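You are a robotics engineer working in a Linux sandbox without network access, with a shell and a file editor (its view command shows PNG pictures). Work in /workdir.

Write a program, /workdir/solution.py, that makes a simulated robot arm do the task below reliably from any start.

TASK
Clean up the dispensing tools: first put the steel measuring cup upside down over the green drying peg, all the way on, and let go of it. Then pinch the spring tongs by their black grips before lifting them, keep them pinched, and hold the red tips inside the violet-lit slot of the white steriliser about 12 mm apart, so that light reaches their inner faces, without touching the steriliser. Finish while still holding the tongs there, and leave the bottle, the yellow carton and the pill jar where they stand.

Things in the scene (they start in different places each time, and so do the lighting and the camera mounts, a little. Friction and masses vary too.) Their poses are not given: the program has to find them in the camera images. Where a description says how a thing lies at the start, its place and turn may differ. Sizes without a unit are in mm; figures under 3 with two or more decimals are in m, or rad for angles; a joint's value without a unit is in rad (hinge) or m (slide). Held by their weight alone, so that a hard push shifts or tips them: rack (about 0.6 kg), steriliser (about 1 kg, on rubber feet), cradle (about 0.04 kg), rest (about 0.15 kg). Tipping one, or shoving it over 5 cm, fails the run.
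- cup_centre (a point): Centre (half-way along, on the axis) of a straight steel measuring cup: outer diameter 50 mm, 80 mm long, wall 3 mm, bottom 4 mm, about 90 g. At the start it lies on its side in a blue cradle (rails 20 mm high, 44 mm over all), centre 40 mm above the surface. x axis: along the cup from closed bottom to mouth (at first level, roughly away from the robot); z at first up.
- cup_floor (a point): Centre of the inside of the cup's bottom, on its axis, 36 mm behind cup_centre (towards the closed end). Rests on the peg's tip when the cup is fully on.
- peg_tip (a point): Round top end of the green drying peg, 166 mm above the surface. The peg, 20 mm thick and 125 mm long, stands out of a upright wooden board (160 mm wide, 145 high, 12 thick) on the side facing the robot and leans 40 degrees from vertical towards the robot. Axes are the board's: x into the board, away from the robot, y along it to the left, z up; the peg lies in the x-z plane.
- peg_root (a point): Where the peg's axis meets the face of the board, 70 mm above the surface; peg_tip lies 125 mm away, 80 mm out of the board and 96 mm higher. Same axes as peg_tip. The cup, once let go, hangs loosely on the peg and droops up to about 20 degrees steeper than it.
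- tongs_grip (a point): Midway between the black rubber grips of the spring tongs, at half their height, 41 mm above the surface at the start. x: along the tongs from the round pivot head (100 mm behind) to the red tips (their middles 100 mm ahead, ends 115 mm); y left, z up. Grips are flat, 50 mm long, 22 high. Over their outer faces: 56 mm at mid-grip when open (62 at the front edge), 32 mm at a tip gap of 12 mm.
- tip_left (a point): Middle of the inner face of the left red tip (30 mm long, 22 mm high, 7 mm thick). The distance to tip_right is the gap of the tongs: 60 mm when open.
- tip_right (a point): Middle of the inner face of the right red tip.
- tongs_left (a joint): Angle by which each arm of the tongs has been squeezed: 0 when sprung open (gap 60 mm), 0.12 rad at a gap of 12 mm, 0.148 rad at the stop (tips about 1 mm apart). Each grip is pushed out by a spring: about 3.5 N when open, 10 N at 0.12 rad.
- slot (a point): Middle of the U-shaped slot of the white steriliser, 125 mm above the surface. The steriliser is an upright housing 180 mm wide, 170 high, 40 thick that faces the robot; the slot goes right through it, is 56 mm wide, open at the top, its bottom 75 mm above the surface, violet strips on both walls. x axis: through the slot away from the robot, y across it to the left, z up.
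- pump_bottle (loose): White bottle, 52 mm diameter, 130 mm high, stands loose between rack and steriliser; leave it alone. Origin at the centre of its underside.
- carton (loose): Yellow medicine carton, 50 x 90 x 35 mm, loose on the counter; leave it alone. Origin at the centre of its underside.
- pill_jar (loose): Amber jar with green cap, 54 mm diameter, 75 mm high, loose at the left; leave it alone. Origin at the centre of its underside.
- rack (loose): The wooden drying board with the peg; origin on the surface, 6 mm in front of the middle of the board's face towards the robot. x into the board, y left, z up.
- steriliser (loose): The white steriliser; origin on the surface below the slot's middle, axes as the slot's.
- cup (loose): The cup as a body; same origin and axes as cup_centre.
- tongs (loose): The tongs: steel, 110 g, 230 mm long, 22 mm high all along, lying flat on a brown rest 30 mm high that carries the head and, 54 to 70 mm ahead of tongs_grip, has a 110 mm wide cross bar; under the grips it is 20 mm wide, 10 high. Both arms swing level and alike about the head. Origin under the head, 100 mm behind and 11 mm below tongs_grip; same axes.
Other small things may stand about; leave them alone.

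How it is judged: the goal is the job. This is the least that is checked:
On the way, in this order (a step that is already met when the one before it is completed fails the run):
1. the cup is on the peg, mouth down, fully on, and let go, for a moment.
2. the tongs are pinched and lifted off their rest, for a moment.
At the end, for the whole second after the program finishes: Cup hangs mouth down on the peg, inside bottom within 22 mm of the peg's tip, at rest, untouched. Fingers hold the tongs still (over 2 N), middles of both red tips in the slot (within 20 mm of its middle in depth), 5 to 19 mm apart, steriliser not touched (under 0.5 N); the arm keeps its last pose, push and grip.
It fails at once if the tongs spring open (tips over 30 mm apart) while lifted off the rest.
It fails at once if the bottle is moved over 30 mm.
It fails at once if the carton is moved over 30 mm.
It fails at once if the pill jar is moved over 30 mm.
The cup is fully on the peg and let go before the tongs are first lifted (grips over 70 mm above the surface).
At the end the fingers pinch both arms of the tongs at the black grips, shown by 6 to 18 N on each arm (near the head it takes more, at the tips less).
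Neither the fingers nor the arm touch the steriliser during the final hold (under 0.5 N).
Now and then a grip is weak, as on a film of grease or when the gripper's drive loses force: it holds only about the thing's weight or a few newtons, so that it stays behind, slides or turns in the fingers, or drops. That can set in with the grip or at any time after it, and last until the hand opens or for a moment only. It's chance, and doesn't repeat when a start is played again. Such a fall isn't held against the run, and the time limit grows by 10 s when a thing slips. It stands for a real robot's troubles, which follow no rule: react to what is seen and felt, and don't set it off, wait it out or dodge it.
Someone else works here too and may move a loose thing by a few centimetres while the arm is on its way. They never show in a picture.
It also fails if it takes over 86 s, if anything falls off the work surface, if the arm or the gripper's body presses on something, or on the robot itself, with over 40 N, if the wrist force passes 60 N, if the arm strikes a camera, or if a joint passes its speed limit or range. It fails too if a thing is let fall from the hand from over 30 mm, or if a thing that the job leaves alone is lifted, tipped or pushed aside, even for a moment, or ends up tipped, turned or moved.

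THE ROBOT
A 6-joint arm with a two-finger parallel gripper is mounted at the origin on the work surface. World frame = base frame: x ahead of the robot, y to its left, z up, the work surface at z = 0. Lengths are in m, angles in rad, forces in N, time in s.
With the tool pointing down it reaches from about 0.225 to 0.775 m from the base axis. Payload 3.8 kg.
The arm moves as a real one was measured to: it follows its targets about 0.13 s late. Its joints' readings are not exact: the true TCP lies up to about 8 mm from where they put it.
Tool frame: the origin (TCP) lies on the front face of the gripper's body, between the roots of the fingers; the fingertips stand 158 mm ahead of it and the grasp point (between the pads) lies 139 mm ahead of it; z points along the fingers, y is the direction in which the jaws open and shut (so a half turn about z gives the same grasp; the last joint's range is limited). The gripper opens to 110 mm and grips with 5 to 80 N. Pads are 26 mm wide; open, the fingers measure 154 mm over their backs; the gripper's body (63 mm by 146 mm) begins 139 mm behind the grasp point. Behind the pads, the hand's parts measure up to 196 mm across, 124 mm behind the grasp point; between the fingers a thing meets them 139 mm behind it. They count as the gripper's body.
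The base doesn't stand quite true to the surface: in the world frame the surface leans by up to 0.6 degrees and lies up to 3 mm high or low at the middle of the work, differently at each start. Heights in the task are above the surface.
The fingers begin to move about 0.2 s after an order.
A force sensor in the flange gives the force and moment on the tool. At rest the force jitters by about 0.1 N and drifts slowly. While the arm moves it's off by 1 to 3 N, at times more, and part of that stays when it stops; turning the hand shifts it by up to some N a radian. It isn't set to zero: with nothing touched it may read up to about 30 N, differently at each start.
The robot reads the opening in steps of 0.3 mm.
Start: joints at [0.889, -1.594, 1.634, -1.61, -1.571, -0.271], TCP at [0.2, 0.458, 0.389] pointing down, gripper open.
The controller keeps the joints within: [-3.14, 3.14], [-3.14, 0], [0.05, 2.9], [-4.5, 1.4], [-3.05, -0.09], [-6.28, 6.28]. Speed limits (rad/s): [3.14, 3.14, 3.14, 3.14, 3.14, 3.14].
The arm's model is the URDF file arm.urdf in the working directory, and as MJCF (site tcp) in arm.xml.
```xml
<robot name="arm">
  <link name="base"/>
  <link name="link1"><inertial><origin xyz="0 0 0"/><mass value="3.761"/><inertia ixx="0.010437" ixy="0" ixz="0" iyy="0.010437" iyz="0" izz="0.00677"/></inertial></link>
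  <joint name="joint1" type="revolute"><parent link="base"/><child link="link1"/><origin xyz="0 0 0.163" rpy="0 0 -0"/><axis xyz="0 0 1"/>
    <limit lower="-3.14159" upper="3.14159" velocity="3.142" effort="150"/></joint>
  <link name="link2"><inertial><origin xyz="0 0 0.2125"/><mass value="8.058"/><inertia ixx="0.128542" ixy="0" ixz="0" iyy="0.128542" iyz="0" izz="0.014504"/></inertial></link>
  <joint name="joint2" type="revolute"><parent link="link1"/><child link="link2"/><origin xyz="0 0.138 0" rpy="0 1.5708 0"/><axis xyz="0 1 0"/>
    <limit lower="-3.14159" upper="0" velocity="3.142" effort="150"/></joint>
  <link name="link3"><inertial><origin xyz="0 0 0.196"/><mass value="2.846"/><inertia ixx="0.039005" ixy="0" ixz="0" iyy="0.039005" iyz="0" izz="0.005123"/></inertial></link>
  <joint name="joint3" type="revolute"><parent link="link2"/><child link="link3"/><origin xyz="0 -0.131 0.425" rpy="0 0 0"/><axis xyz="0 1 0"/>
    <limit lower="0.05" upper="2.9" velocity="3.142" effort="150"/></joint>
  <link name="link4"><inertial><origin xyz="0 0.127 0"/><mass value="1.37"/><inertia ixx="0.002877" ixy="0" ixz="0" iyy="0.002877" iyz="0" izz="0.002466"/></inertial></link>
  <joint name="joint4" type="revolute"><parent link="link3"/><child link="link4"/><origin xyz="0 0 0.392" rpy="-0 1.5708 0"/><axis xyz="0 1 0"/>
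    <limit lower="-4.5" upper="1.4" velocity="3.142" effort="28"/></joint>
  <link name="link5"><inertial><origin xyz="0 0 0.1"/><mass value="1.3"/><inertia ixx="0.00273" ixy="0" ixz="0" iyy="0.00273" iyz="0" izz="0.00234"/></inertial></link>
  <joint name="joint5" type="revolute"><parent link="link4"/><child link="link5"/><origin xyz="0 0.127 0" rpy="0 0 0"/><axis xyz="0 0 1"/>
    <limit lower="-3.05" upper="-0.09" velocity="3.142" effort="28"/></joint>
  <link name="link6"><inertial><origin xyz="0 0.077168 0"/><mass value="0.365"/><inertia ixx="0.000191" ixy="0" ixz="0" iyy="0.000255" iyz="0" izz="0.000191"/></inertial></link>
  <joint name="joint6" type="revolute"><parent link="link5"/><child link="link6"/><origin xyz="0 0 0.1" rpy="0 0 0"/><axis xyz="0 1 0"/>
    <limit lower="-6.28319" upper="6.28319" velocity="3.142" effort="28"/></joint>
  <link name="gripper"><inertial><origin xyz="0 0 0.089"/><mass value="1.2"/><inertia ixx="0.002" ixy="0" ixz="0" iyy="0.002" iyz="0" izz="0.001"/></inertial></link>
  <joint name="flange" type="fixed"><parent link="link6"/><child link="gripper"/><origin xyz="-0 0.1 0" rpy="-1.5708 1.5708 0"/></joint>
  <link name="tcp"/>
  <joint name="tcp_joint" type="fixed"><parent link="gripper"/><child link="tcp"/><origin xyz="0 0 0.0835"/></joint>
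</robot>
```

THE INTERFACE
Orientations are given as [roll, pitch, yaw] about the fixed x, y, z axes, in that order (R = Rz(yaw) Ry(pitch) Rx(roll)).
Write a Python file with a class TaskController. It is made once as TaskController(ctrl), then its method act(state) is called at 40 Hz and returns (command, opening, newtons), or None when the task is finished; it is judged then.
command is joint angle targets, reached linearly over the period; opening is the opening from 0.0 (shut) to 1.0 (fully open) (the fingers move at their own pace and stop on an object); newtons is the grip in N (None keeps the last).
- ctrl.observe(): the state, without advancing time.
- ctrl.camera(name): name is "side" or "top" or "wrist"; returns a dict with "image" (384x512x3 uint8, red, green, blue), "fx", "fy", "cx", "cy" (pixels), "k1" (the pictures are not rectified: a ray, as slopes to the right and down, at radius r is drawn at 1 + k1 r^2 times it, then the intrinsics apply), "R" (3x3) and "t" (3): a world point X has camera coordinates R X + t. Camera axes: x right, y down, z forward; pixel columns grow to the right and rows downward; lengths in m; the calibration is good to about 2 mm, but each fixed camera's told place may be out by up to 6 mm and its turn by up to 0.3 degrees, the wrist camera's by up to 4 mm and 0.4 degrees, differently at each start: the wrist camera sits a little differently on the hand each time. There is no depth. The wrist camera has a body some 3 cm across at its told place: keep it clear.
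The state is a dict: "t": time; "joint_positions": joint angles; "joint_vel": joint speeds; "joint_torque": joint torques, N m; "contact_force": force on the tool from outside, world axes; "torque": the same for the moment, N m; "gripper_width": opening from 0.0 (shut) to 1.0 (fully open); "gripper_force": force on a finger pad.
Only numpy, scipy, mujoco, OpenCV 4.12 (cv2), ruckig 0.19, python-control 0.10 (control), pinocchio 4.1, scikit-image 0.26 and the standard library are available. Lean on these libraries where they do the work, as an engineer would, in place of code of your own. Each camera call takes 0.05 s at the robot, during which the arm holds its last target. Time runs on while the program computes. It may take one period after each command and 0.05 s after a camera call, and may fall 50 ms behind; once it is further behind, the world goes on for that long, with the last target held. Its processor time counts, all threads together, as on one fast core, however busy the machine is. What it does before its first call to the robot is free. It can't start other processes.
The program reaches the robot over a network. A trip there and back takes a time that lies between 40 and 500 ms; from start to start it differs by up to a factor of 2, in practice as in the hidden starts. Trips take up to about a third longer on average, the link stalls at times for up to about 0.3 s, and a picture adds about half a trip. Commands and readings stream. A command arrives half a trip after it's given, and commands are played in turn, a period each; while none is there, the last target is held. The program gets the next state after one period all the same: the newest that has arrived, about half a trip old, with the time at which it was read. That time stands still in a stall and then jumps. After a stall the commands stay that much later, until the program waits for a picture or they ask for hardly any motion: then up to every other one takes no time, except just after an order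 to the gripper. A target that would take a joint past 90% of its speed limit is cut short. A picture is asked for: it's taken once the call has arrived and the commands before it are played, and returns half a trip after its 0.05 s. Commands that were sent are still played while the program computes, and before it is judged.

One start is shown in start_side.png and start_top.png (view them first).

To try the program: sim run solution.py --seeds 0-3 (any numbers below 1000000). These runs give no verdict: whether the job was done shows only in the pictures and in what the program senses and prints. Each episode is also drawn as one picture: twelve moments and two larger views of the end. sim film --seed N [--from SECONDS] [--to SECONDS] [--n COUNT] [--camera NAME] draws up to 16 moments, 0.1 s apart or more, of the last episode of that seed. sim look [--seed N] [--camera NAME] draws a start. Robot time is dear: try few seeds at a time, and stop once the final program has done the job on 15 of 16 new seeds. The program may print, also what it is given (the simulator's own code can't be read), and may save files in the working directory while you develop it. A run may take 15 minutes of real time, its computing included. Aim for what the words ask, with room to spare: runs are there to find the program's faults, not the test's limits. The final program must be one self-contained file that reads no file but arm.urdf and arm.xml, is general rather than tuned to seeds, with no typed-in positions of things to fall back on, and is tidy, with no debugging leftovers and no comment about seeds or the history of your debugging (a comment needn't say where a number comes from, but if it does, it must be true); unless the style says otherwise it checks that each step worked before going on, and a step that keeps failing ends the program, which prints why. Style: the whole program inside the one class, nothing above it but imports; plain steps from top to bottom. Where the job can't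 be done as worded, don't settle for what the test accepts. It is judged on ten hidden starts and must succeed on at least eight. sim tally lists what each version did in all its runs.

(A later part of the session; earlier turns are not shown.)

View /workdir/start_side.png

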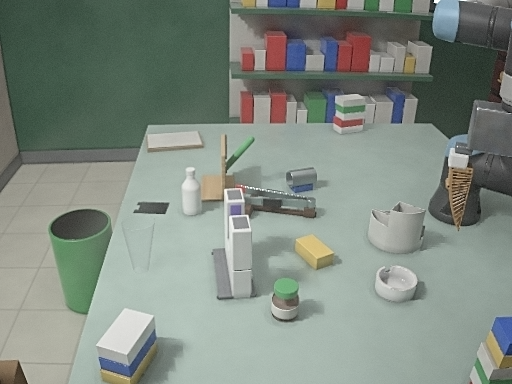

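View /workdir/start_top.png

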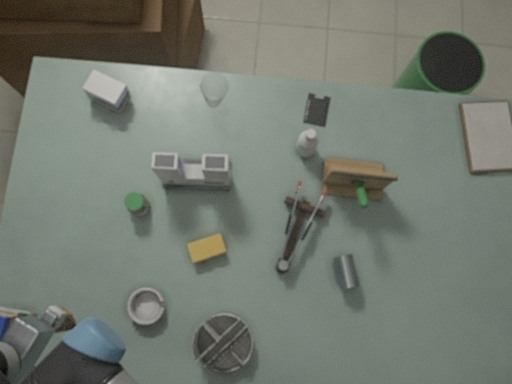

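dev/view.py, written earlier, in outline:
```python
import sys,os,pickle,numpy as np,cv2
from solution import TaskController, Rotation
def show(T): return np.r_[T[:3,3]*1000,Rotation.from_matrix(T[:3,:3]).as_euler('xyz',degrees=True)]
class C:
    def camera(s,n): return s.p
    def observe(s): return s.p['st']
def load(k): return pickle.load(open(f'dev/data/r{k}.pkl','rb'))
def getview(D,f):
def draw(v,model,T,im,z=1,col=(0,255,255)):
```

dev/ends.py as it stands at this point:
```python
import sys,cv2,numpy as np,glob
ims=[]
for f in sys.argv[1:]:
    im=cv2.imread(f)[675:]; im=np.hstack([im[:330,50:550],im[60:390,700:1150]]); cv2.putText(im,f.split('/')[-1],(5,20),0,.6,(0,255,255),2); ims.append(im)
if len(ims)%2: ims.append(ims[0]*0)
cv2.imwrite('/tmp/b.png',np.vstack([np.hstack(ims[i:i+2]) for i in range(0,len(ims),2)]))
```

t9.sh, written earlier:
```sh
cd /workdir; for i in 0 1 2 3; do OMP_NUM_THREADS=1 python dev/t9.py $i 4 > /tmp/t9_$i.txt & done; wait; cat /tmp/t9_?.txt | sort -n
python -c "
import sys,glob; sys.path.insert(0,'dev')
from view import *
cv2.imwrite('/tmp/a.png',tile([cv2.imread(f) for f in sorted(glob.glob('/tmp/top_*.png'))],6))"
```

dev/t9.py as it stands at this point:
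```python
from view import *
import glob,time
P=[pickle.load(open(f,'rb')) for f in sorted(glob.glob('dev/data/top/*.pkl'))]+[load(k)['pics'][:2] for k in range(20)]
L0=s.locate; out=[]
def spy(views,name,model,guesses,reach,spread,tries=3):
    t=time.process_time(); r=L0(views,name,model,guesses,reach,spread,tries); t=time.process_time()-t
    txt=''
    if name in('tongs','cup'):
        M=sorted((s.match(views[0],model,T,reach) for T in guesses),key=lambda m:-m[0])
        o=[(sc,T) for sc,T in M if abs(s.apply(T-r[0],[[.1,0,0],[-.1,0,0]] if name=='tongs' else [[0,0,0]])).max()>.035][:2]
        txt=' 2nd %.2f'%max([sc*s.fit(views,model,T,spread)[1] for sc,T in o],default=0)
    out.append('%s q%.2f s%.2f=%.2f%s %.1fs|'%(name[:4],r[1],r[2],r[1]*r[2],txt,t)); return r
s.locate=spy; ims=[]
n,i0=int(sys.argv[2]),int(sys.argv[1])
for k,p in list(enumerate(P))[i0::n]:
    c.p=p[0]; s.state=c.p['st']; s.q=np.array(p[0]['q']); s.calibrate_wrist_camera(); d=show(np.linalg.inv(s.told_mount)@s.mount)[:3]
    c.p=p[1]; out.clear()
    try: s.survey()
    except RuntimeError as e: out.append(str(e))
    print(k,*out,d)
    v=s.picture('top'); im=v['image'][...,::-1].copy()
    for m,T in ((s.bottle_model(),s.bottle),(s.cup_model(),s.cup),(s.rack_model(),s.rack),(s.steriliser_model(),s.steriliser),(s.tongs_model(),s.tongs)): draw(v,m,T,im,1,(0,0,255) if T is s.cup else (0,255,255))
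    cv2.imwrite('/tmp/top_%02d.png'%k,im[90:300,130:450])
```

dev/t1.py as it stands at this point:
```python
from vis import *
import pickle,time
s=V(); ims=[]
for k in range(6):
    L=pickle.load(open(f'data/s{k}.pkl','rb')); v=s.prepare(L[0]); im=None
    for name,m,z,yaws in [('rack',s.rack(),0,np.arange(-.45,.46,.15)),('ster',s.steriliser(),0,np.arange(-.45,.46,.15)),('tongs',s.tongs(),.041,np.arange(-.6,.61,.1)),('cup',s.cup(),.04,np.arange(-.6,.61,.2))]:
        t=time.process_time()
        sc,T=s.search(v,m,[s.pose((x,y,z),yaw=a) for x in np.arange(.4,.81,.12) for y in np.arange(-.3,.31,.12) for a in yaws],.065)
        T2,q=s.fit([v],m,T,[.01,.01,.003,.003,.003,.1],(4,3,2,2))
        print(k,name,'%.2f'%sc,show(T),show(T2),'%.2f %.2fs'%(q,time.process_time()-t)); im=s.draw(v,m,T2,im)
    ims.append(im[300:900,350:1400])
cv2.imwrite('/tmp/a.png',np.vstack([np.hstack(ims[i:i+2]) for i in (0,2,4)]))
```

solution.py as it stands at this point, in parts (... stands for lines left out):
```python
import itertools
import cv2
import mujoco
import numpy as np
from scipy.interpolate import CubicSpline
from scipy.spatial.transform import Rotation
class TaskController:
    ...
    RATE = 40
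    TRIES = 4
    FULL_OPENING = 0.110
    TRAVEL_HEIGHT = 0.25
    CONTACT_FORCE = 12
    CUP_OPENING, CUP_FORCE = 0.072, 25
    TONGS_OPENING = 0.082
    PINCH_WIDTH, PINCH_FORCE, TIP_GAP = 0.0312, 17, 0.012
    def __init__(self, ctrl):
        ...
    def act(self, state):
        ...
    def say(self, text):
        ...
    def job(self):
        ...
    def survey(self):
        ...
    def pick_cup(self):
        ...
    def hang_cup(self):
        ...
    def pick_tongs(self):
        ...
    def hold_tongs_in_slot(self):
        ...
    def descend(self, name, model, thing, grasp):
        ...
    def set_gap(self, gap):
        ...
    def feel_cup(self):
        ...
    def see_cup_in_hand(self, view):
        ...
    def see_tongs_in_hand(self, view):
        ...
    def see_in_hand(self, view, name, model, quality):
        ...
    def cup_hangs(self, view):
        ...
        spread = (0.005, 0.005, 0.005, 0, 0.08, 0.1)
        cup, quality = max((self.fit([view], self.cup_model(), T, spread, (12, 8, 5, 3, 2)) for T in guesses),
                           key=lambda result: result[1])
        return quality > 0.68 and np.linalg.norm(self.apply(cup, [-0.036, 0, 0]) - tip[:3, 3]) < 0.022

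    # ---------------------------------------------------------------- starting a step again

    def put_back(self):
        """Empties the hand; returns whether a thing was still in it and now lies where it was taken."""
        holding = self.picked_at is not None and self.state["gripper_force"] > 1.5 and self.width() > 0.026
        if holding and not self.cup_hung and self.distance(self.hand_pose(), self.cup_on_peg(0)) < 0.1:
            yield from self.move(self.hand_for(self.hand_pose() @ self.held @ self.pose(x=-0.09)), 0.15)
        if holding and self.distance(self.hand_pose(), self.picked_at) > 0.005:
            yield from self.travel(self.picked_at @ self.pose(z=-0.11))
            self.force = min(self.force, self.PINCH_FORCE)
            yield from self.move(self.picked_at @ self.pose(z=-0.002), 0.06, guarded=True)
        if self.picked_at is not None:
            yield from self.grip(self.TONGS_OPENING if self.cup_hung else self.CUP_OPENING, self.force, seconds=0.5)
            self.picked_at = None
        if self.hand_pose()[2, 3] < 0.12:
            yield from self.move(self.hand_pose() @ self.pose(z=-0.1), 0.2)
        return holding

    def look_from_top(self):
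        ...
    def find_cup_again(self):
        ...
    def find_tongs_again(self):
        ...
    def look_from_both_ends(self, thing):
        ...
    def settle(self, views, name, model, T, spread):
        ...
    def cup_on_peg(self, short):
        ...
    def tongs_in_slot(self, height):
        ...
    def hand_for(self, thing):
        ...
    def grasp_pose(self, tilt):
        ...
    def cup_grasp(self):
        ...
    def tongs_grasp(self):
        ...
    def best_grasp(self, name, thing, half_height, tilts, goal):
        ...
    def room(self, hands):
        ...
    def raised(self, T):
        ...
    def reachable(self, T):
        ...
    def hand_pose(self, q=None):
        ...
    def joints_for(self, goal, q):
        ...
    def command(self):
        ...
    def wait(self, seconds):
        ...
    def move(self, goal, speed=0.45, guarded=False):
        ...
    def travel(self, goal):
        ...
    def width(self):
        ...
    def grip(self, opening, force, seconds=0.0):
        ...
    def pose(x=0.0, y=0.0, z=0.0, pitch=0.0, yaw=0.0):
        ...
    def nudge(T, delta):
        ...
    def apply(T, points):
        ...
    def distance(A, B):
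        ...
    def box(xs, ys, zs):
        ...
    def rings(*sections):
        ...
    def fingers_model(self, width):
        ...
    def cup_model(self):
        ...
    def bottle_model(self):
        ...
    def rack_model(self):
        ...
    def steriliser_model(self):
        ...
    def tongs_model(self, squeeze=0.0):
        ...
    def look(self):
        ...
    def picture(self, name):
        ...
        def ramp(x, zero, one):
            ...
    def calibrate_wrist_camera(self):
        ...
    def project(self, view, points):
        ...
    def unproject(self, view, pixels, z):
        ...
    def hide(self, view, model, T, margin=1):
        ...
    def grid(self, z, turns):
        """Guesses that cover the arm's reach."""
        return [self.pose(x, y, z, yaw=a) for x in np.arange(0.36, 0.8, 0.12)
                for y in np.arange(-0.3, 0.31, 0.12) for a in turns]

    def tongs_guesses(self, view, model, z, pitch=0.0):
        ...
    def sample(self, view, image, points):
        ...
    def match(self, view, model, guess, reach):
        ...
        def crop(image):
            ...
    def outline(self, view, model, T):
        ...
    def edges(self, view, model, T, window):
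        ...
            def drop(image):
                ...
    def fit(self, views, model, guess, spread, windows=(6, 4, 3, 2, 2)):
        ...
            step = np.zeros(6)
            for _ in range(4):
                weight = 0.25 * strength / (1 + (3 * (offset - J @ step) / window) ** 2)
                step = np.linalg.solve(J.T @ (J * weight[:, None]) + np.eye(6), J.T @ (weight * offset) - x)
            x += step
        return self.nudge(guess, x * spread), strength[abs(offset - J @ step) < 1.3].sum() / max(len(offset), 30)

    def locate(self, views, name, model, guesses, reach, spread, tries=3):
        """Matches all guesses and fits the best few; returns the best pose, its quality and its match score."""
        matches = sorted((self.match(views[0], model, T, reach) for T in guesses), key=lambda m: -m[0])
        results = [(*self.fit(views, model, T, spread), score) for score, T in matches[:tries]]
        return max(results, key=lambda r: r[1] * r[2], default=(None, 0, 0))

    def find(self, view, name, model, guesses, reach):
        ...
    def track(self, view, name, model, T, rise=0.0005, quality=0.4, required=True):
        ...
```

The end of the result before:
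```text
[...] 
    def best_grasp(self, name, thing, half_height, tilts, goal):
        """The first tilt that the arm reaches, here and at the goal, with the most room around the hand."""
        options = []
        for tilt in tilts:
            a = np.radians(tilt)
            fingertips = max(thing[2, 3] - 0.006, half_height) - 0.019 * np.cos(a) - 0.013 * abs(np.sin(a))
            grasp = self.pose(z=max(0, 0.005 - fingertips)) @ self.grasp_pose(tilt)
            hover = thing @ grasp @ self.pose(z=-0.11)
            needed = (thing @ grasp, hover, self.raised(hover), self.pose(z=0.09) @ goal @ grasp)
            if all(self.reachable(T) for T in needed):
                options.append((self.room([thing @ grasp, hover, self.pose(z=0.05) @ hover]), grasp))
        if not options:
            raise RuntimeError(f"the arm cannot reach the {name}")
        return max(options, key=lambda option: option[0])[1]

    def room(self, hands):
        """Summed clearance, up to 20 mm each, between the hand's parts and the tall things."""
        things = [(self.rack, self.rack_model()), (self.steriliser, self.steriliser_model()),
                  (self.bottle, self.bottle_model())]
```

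```bash
cd /workdir; python - <<'E'
import re
s=open('solution.py').read()
def rep(a,b):
    global s
    assert a in s,a
    s=s.replace(a,b)
rep('def locate(self, views, name, model','def locate(self, views, model')
s=re.sub(r'self\.locate\((\[view\]|views), (name \+ " in hand"|name|"tongs"), ',r'self.locate(\1, ',s)
rep('np.arange(-0.3, 0.31, 0.12)','np.arange(-0.36, 0.37, 0.12)')
rep('"""Guesses that cover the arm\'s reach."""','"""Guesses that cover the counter ahead of the robot, within its reach."""')
rep('''    def put_back(self):''','''    def put_back(self):''')
open('solution.py','w').write(s)
w=open('dev/wrap.txt').read()
w=w.replace("def locate(s, views, name, model,","def locate(s, views, model,").replace("Base.locate(s, views, name, model,","Base.locate(s, views, model,").replace("        view=views[-1]\n","        view=views[-1]; name={'steel':'cup','green':'rack','grey':'steriliser','white':'tongs'}[model[0][0]]+(' in hand' if reach==.012 else '')\n")
open('dev/wrap.txt','w').write(w)
t=open('dev/t9.py').read().replace("def spy(views,name,model,guesses,reach,spread,tries=3):","def spy(views,model,guesses,reach,spread,tries=3):\n    name={'steel':'cup','green':'rack','grey':'steriliser','white':'tongs'}[model[0][0]]").replace("L0(views,name,","L0(views,")
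open('dev/t9.py','w').write(t)
E
python - <<'E'
import sys,time; sys.path.insert(0,'/workdir/dev')
from view import *
for k in (14,15,16):
    D=load(k); c.p=D['pics'][0]; s.state=c.p['st']; s.q=c.p['q']; s.calibrate_wrist_camera()
    for f in D['fits']:
        if f['name']=='cup' and f.get('reach')==.02 and f['r'][1]>.5:
            G=[]
            for i,e in ((f['pic']-1,-40),(f['pic'],40)):
                c.p=D['pics'][i]; g=s.look()
                try:
                    while 1: next(g)
                except StopIteration as x: v=x.value
                G.append(s.sample(v,v['greenness'],s.apply(f['r'][0],s.rings((e,8),(e,16)))).mean())
            print(k,['%.3f'%g for g in G])
E
bash dev/t9.sh | sed 's/ [0-9.]*s|/|/g' | awk '{print}' | cut -c1-140 | awk -F'[=| ]+' '{r=$5;st=$9;t=$13;c=$19;c2=$21; if(NR==1||r<a)a=r; if(NR==1||st<b)b=st; if(NR==1||t<d)d=t; if(NR==1||c-c2<e)e=c-c2} END{print NR,"min rack",a,"ster",b,"tongs",d,"cup margin",e}'; awk 'length>120' solution.py; python -m pyflakes solution.py 2>&1 | head; sim run solution.py --seeds 1000-1007
```

```text
14 ['-0.017', '-0.057']
14 ['-0.013', '-0.062']
15 ['0.003', '-0.054']
16 ['-0.011', '0.023']
50 min rack 0.54 ster 0.33 tongs 0.29 cup margin 0.23
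seed 1000: ran (36.41 s, 4.97 s of it while the program computed)
  peaks (forces smoothed over 0.04 s; joint_speed as a share of its limit): {'wrist_N': 3.15, 'joint_speed': 0.45}; upsets: ['rack was moved 30 mm at 10.0 s']
  printed:
     20.3 s  the cup hangs on the peg
     34.5 s  tips 12.2 mm apart, pinched with 9.6 N, [0.  0.3 0.4] mm from the slot's middle
     34.5 s  done
seed 1001: ran (36.61 s, 5.88 s of it while the program computed)
  peaks (forces smoothed over 0.04 s; joint_speed as a share of its limit): {'wrist_N': 4.33, 'joint_speed': 0.52}; upsets: ['rack was moved 31 mm at 5.1 s']
  printed:
     19.3 s  the cup hangs on the peg
     34.7 s  tips 12.5 mm apart, pinched with 9.6 N, [0.1 0.3 0.7] mm from the slot's middle
     34.7 s  done
seed 1002: ran (37.07 s, 4.64 s of it while the program computed)
  peaks (forces smoothed over 0.04 s; joint_speed as a share of its limit): {'wrist_N': 4.17, 'joint_speed': 0.51}
  printed:
     19.6 s  the cup hangs on the peg
     35.0 s  tips 12.9 mm apart, pinched with 9.7 N, [0.3 0.1 0.3] mm from the slot's middle
     35.0 s  done
seed 1003: ran (41.56 s, 6.16 s of it while the program computed)
  peaks (forces smoothed over 0.04 s; joint_speed as a share of its limit): {'wrist_N': 3.2, 'joint_speed': 0.46}; upsets: ['rack was moved 34 mm at 3.5 s']
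  printed:
     22.7 s  the cup hangs on the peg
     39.6 s  tips 12.4 mm apart, pinched with 9.6 N, [0.1 0.1 1.2] mm from the slot's middle
     39.6 s  done
seed 1004: ran (36.11 s, 5.03 s of it while the program computed)
  peaks (forces smoothed over 0.04 s; joint_speed as a share of its limit): {'wrist_N': 3.24, 'joint_speed': 0.45}; upsets: ['rack was moved 32 mm at 4.5 s']
  printed:
     19.4 s  the cup hangs on the peg
     34.3 s  tips 12.6 mm apart, pinched with 9.6 N, [0. 0. 1.] mm from the slot's middle
     34.3 s  done
seed 1005: ran (38.3 s, 6.15 s of it while the program computed)
  peaks (forces smoothed over 0.04 s; joint_speed as a share of its limit): {'wrist_N': 3.19, 'joint_speed': 0.45}
  printed:
     19.4 s  the cup hangs on the peg
     36.3 s  tips 12.2 mm apart, pinched with 9.5 N, [0.4 0.1 0.9] mm from the slot's middle
     36.3 s  done
seed 1006: ran (37.16 s, 4.63 s of it while the program computed)
  peaks (forces smoothed over 0.04 s; joint_speed as a share of its limit): {'wrist_N': 3.21, 'joint_speed': 0.37}; upsets: ['rack was moved 27 mm at 12.6 s']
  printed:
     19.9 s  the cup hangs on the peg
     35.2 s  tips 12.8 mm apart, pinched with 9.6 N, [0.1 0.2 0.1] mm from the slot's middle
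     35.2 s  done
seed 1007: ran (39.98 s, 5.63 s of it while the program computed)
  peaks (forces smoothed over 0.04 s; joint_speed as a share of its limit): {'wrist_N': 3.29, 'joint_speed': 0.46}; upsets: ['rack was moved 19 mm at 5.4 s']
  printed:
     21.5 s  the cup hangs on the peg
     38.0 s  tips 12.3 mm apart, pinched with 9.5 N, [0.  0.  0.4] mm from the slot's middle
     38.0 s  done
seed 1000 drawn, picture: /workdir/pics/film_74_1000.png
seed 1001 drawn, picture: /workdir/pics/film_74_1001.png
seed 1002 drawn, picture: /workdir/pics/film_74_1002.png
seed 1003 drawn, picture: /workdir/pics/film_74_1003.png
seed 1004 drawn, picture: /workdir/pics/film_74_1004.png
seed 1005 drawn, picture: /workdir/pics/film_74_1005.png
seed 1006 drawn, picture: /workdir/pics/film_74_1006.png
seed 1007 drawn, picture: /workdir/pics/film_74_1007.png
8 run
```

```bash
cd /workdir; sim run solution.py --seeds 1008-1015 | grep -v drawn; python dev/ends.py pics/film_*_100[0-7].png; cp /tmp/b.png /tmp/c.png; python dev/ends.py pics/film_*_100[89].png pics/film_*_101?.png
```

View /tmp/c.png

View /tmp/b.png

```text
seed 1008: ran (37.55 s, 5.27 s of it while the program computed)
  peaks (forces smoothed over 0.04 s; joint_speed as a share of its limit): {'wrist_N': 3.87, 'joint_speed': 0.52}; upsets: ['rack was moved 19 mm at 11.8 s']
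  printed:
     20.1 s  the cup hangs on the peg
     35.5 s  tips 12.4 mm apart, pinched with 9.7 N, [0.2 0.2 0.7] mm from the slot's middle
     35.5 s  done
seed 1009: ran (40.19 s, 5.38 s of it while the program computed)
  peaks (forces smoothed over 0.04 s; joint_speed as a share of its limit): {'wrist_N': 3.33, 'joint_speed': 0.48}; upsets: ['rack was moved 32 mm at 14.7 s']
  printed:
     23.2 s  the cup hangs on the peg
     38.3 s  tips 12.5 mm apart, pinched with 9.6 N, [0.2 0.2 0.5] mm from the slot's middle
     38.3 s  done
seed 1010: ran (36.22 s, 5.5 s of it while the program computed)
  peaks (forces smoothed over 0.04 s; joint_speed as a share of its limit): {'wrist_N': 3.21, 'joint_speed': 0.49}
  printed:
     18.2 s  the cup hangs on the peg
     34.4 s  tips 12.8 mm apart, pinched with 9.6 N, [0.3 0.2 0.9] mm from the slot's middle
     34.4 s  done
seed 1011: ran (38.55 s, 5.17 s of it while the program computed)
  peaks (forces smoothed over 0.04 s; joint_speed as a share of its limit): {'wrist_N': 3.26, 'joint_speed': 0.49}; upsets: ['rack was moved 32 mm at 6.5 s']
  printed:
     21.6 s  the cup hangs on the peg
     36.5 s  tips 12.7 mm apart, pinched with 9.6 N, [0.  0.3 0.3] mm from the slot's middle
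     36.5 s  done
seed 1012: ran (39.12 s, 5.32 s of it while the program computed)
  peaks (forces smoothed over 0.04 s; joint_speed as a share of its limit): {'wrist_N': 3.17, 'joint_speed': 0.49}
  printed:
     20.6 s  the cup hangs on the peg
     37.1 s  tips 11.9 mm apart, pinched with 9.7 N, [0.1 0.3 1.3] mm from the slot's middle
     37.1 s  done
seed 1013: ran (48.84 s, 7.56 s of it while the program computed)
  peaks (forces smoothed over 0.04 s; joint_speed as a share of its limit): {'wrist_N': 3.33, 'joint_speed': 0.41}; upsets: ['rack was moved 30 mm at 5.7 s']
  printed:
     29.0 s  the cup hangs on the peg
     47.0 s  tips 12.3 mm apart, pinched with 9.6 N, [0.1 0.1 0.4] mm from the slot's middle
     47.0 s  done
seed 1014: ran (37.4 s, 5.18 s of it while the program computed)
  peaks (forces smoothed over 0.04 s; joint_speed as a share of its limit): {'wrist_N': 3.2, 'joint_speed': 0.47}
  printed:
     19.4 s  the cup hangs on the peg
     35.5 s  tips 12.2 mm apart, pinched with 9.6 N, [0.1 0.1 0.6] mm from the slot's middle
     35.5 s  done
seed 1015: ran (65.62 s, 8.28 s of it while the program computed)
  peaks (forces smoothed over 0.04 s; joint_speed as a share of its limit): {'wrist_N': 4.76, 'joint_speed': 0.51}; upsets: ['rack was moved 29 mm at 7.5 s']
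  printed:
     22.9 s  the cup hangs on the peg
     39.4 s  the steriliser cannot be made out in the wrist picture
     63.6 s  tips 12.7 mm apart, pinched with 9.6 N, [0.  0.2 0.1] mm from the slot's middle
     63.6 s  done
8 run
```

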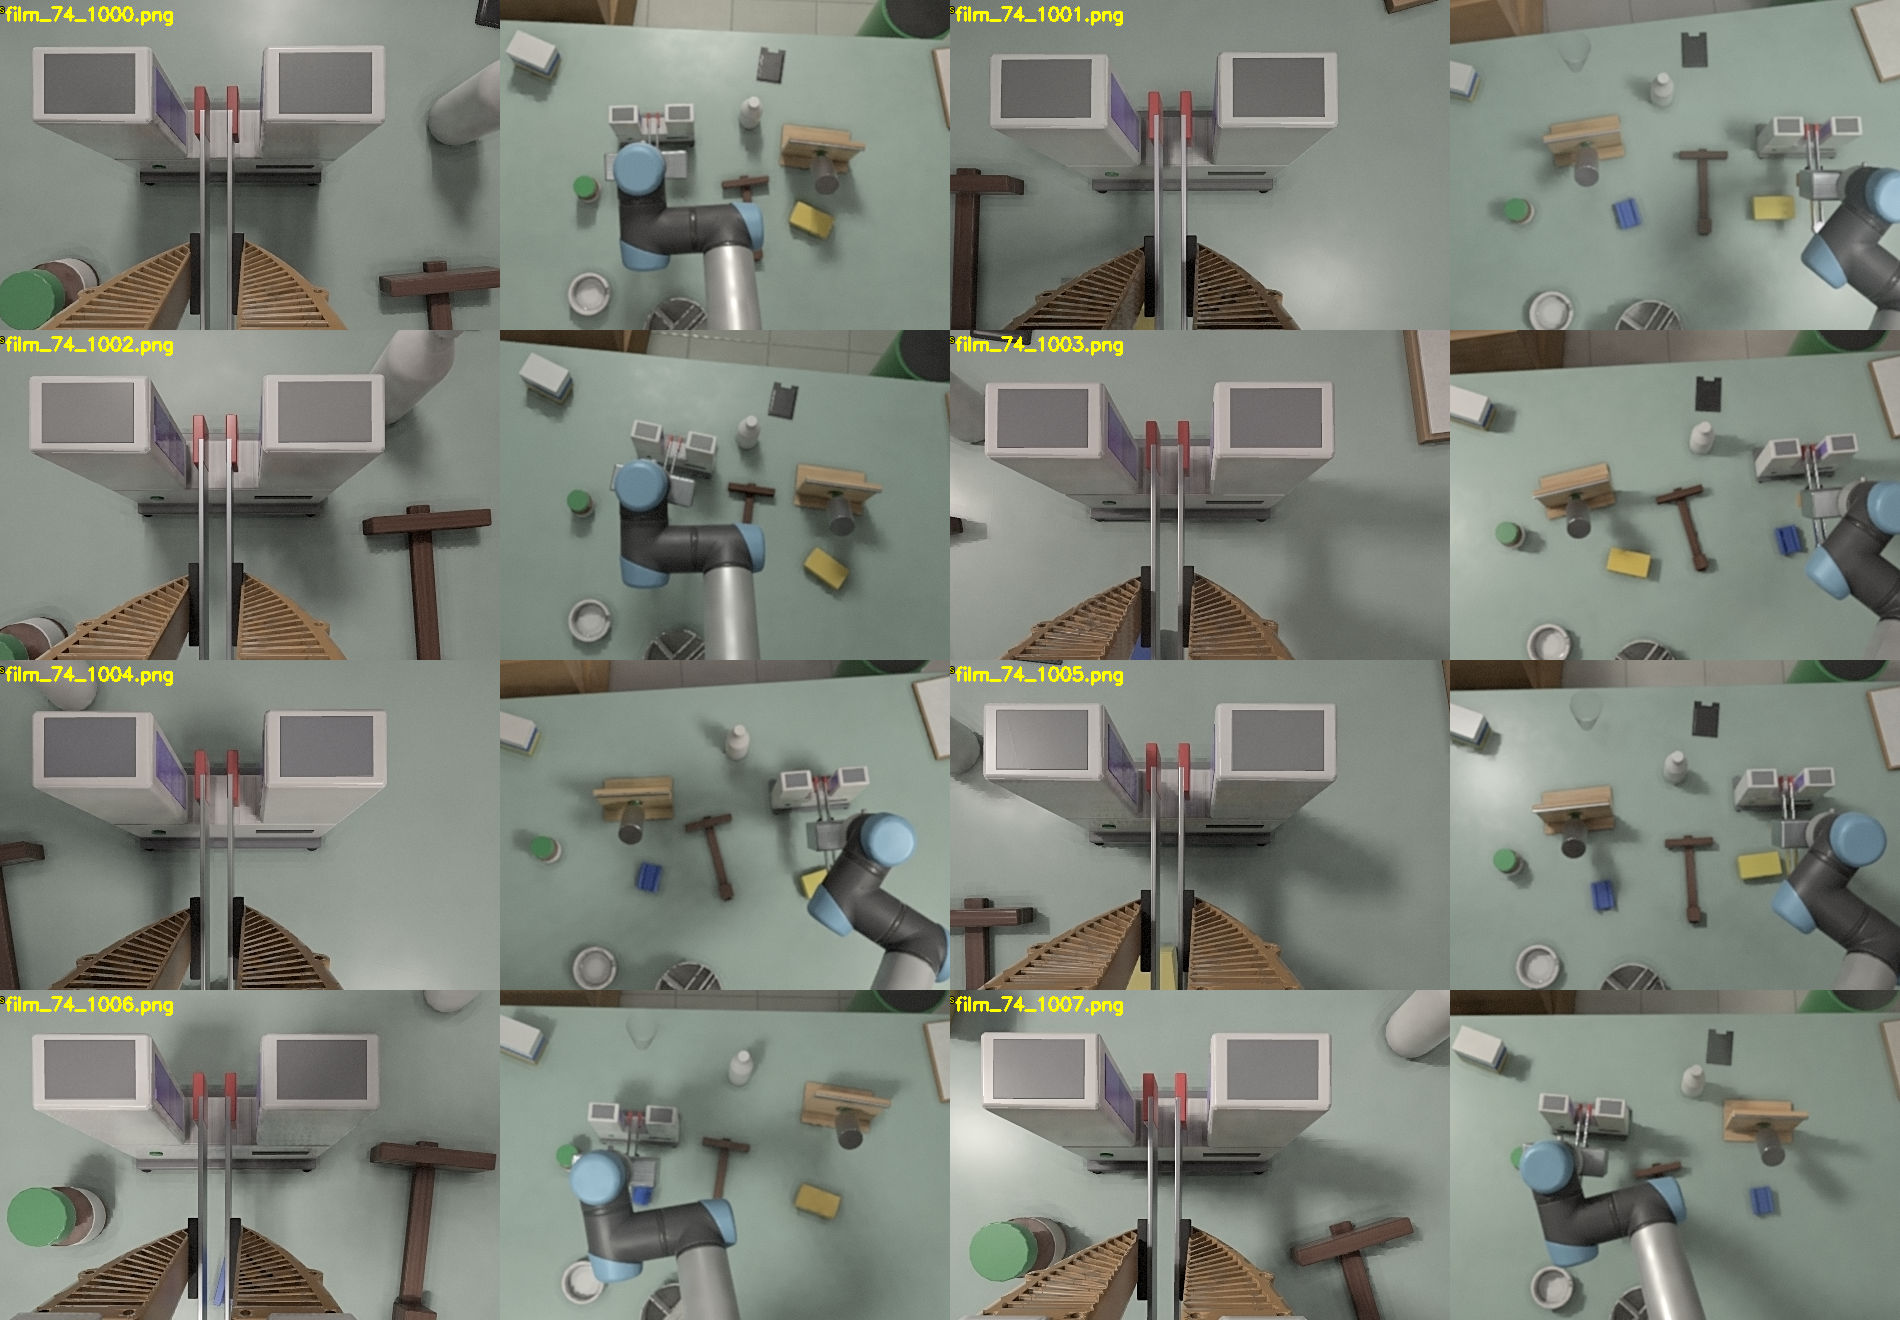

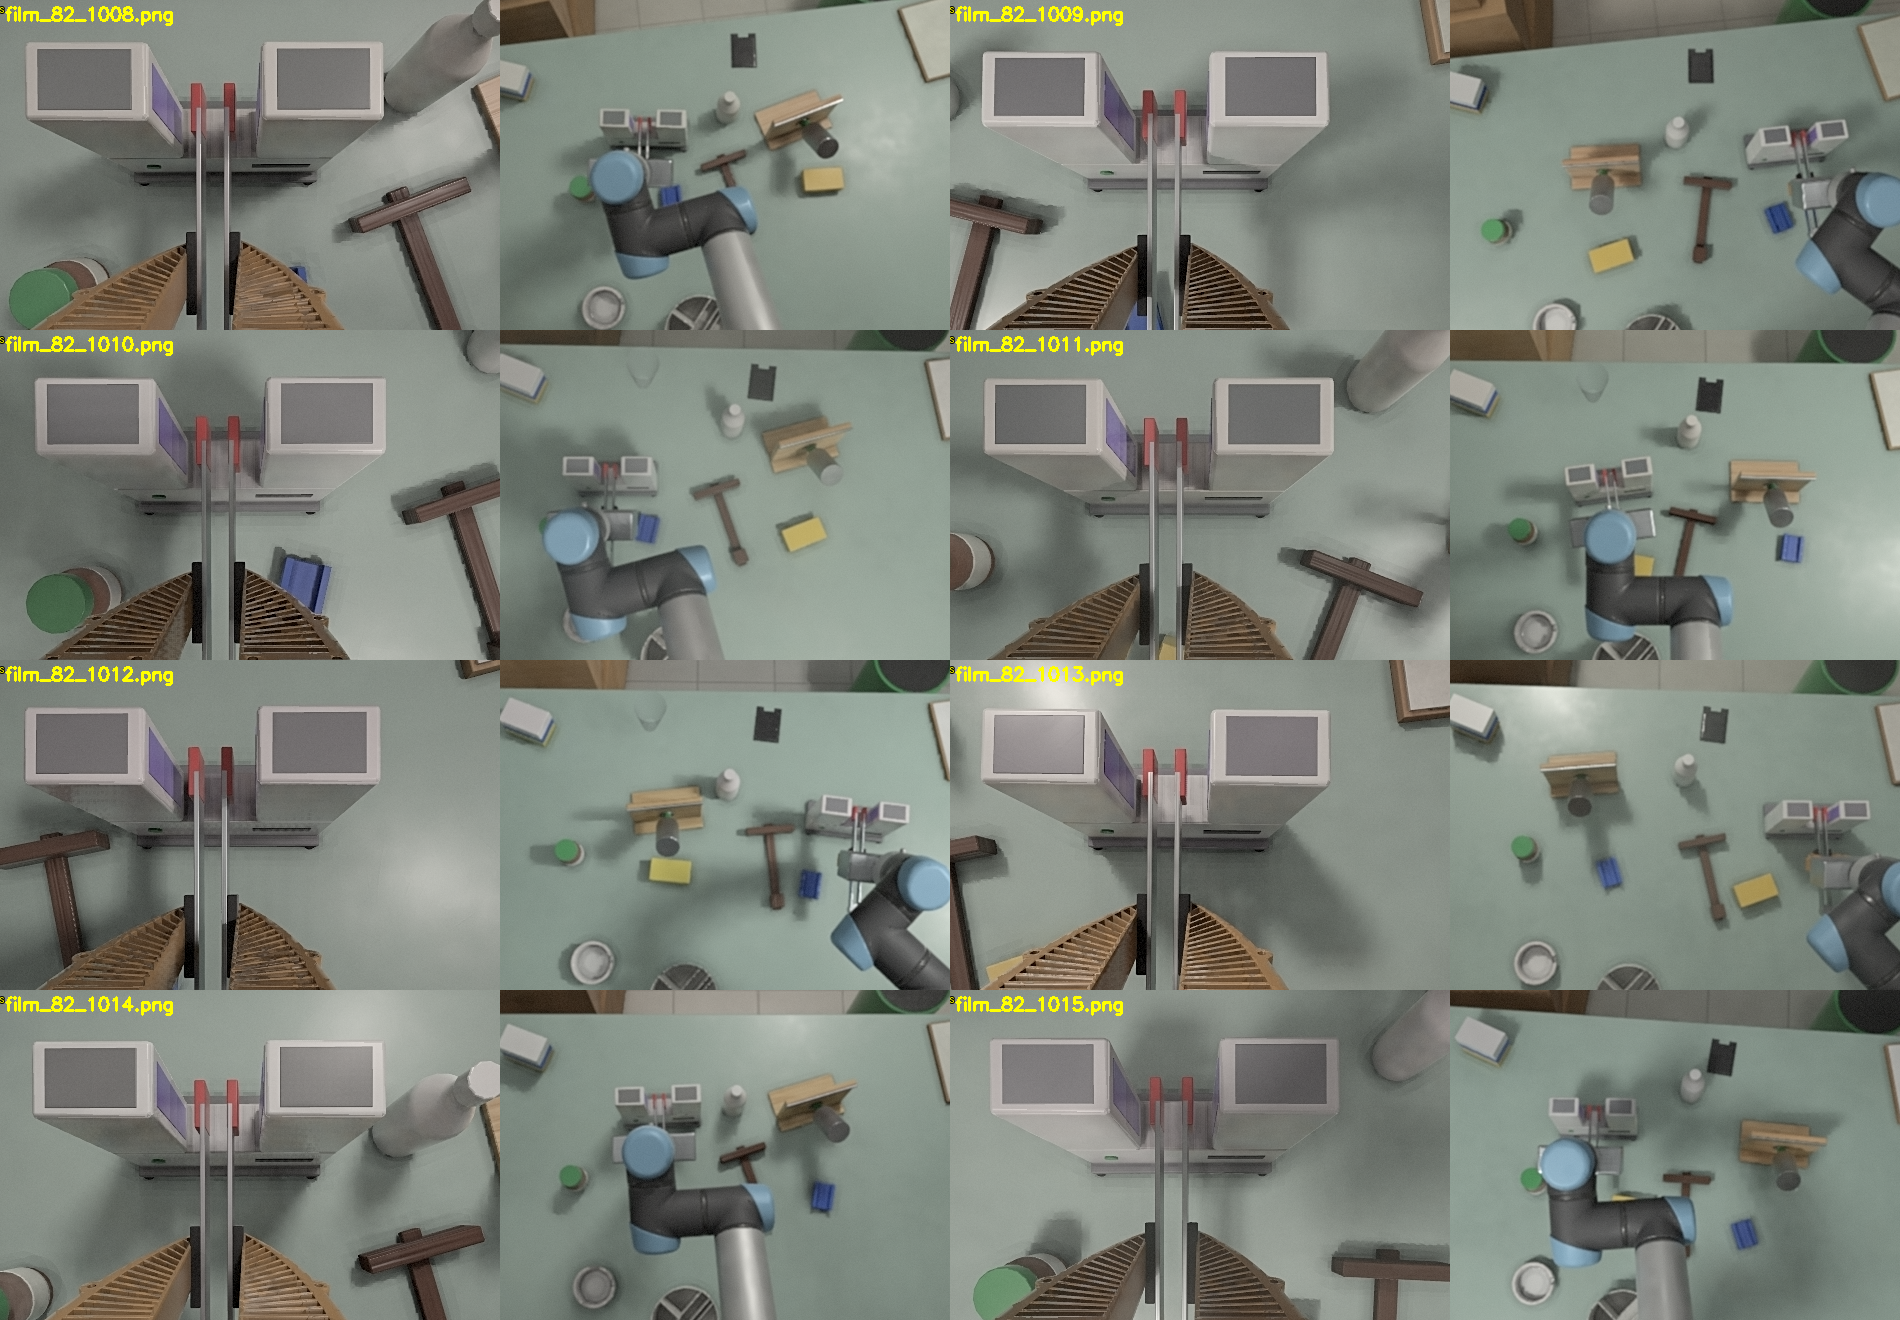

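```bash
cd /workdir; a=$(sim film --seed 1015 --from 36 --to 51 --n 12 --camera wrist | grep -o '/workdir.*png'); b=$(sim film --seed 1013 --from 13 --to 29 --n 12 --camera wrist | grep -o '/workdir.*png'); python -c "
import cv2,numpy as np,sys
cv2.imwrite('/tmp/a.png',np.vstack([cv2.imread(f) for f in sys.argv[1:]]))" $a $b; sim tally solution.py; sed -n '/def room/,$p' solution.py | grep -n -i -E "seed|debug|pickle|open\(" ; wc -l solution.py; rm -rf __pycache__ dev/__pycache__
```

View /tmp/a.png

```text
versions 1-8: 26 runs
version 9, dev/logged.py: 1 runs, on seeds 16; peak wrist force 5 N, highest fall 137 mm, largest shift of a thing to be left alone 1 mm
version 10, dev/logged.py: 1 runs, on seeds 17; peak wrist force 4 N, highest fall 55 mm, largest shift of a thing to be left alone 1 mm
version 11, dev/logged.py: 1 runs, on seeds 18; peak wrist force 4 N, highest fall 154 mm, largest shift of a thing to be left alone 2 mm
version 12, dev/logged.py: 1 runs, on seeds 19; peak wrist force 0 N, highest fall 0 mm, largest shift of a thing to be left alone 0 mm
version 13, dev/snap.py: 30 runs, on seeds 100-129; peak wrist force 0 N, highest fall 0 mm, largest shift of a thing to be left alone 0 mm
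version 14, dev/logged.py: 1 runs, on seeds 15; peak wrist force 3 N, highest fall 180 mm, largest shift of a thing to be left alone 0 mm
version 15, dev/logged.py: 1 runs, on seeds 19; peak wrist force 4 N, highest fall 96 mm, largest shift of a thing to be left alone 29 mm
version 16, dev/logged.py: 1 runs, on seeds 20; peak wrist force 4 N, highest fall 1 mm, largest shift of a thing to be left alone 1 mm
version 17, dev/logged.py: 1 runs, on seeds 19; peak wrist force 3 N, highest fall 93 mm, largest shift of a thing to be left alone 29 mm
version 18, dev/logged.py: 1 runs, on seeds 21; peak wrist force 5 N, highest fall 182 mm, largest shift of a thing to be left alone 0 mm
version 19, dev/logged.py: 1 runs, on seeds 22; peak wrist force 30 N, highest fall 15 mm, largest shift of a thing to be left alone 5 mm
version 20, solution.py as it stands: 16 runs, on seeds 1000-1015; peak wrist force 5 N, highest fall 1 mm, largest shift of a thing to be left alone 1 mm
834 solution.py
```

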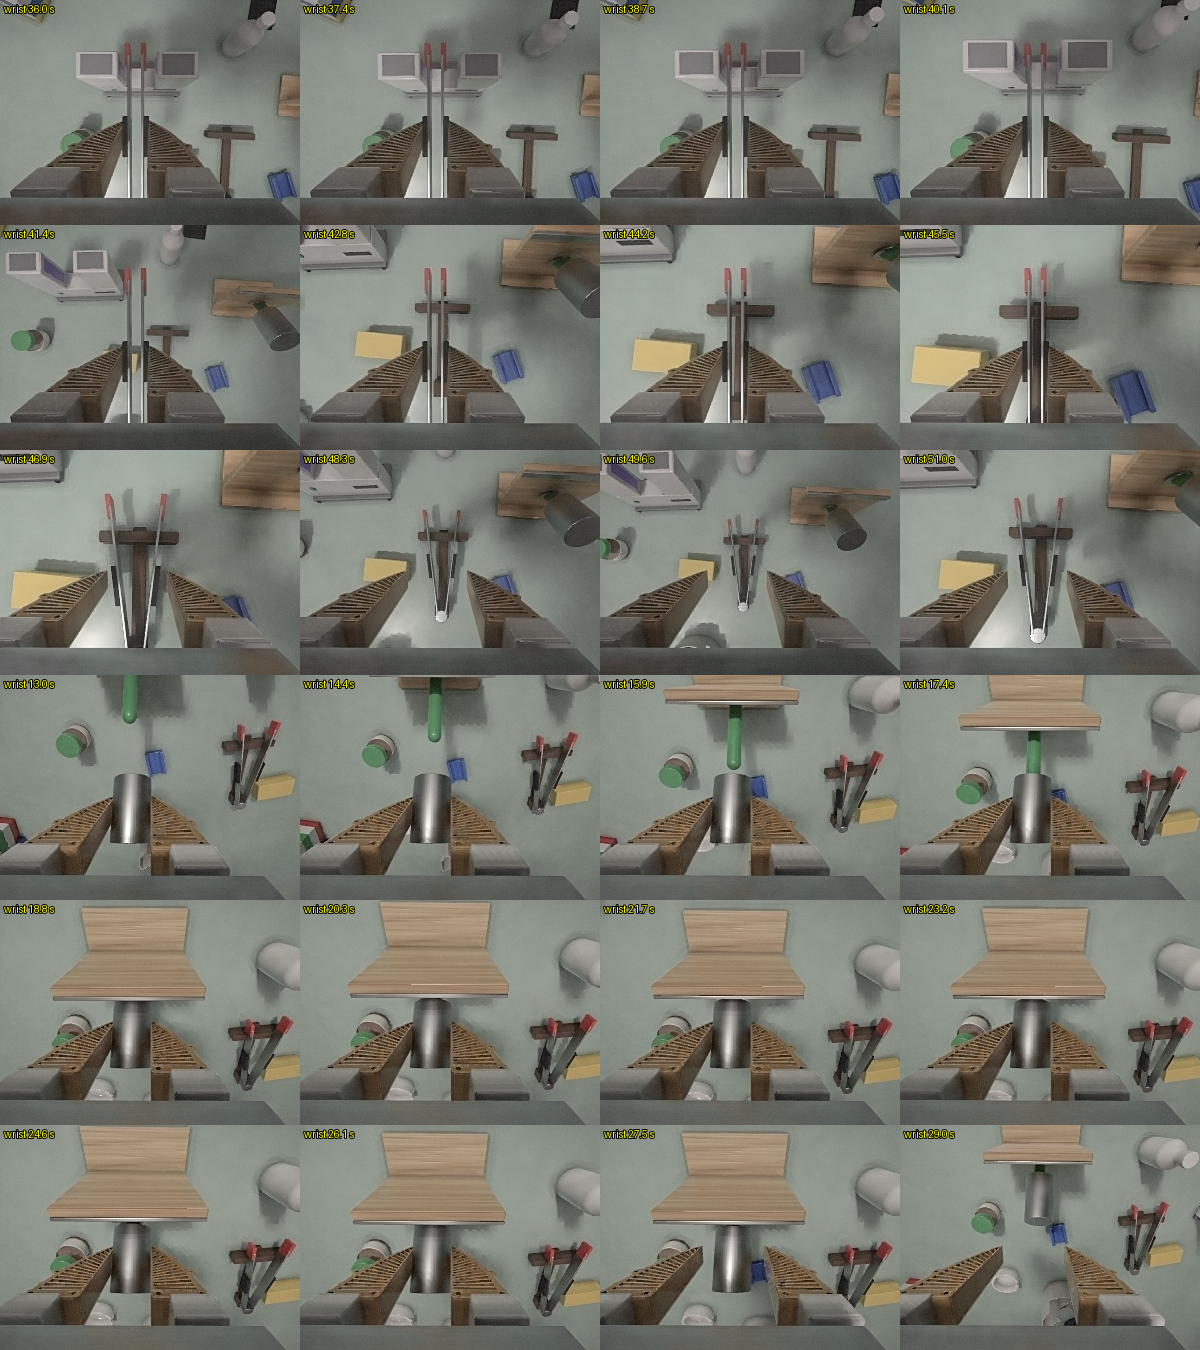

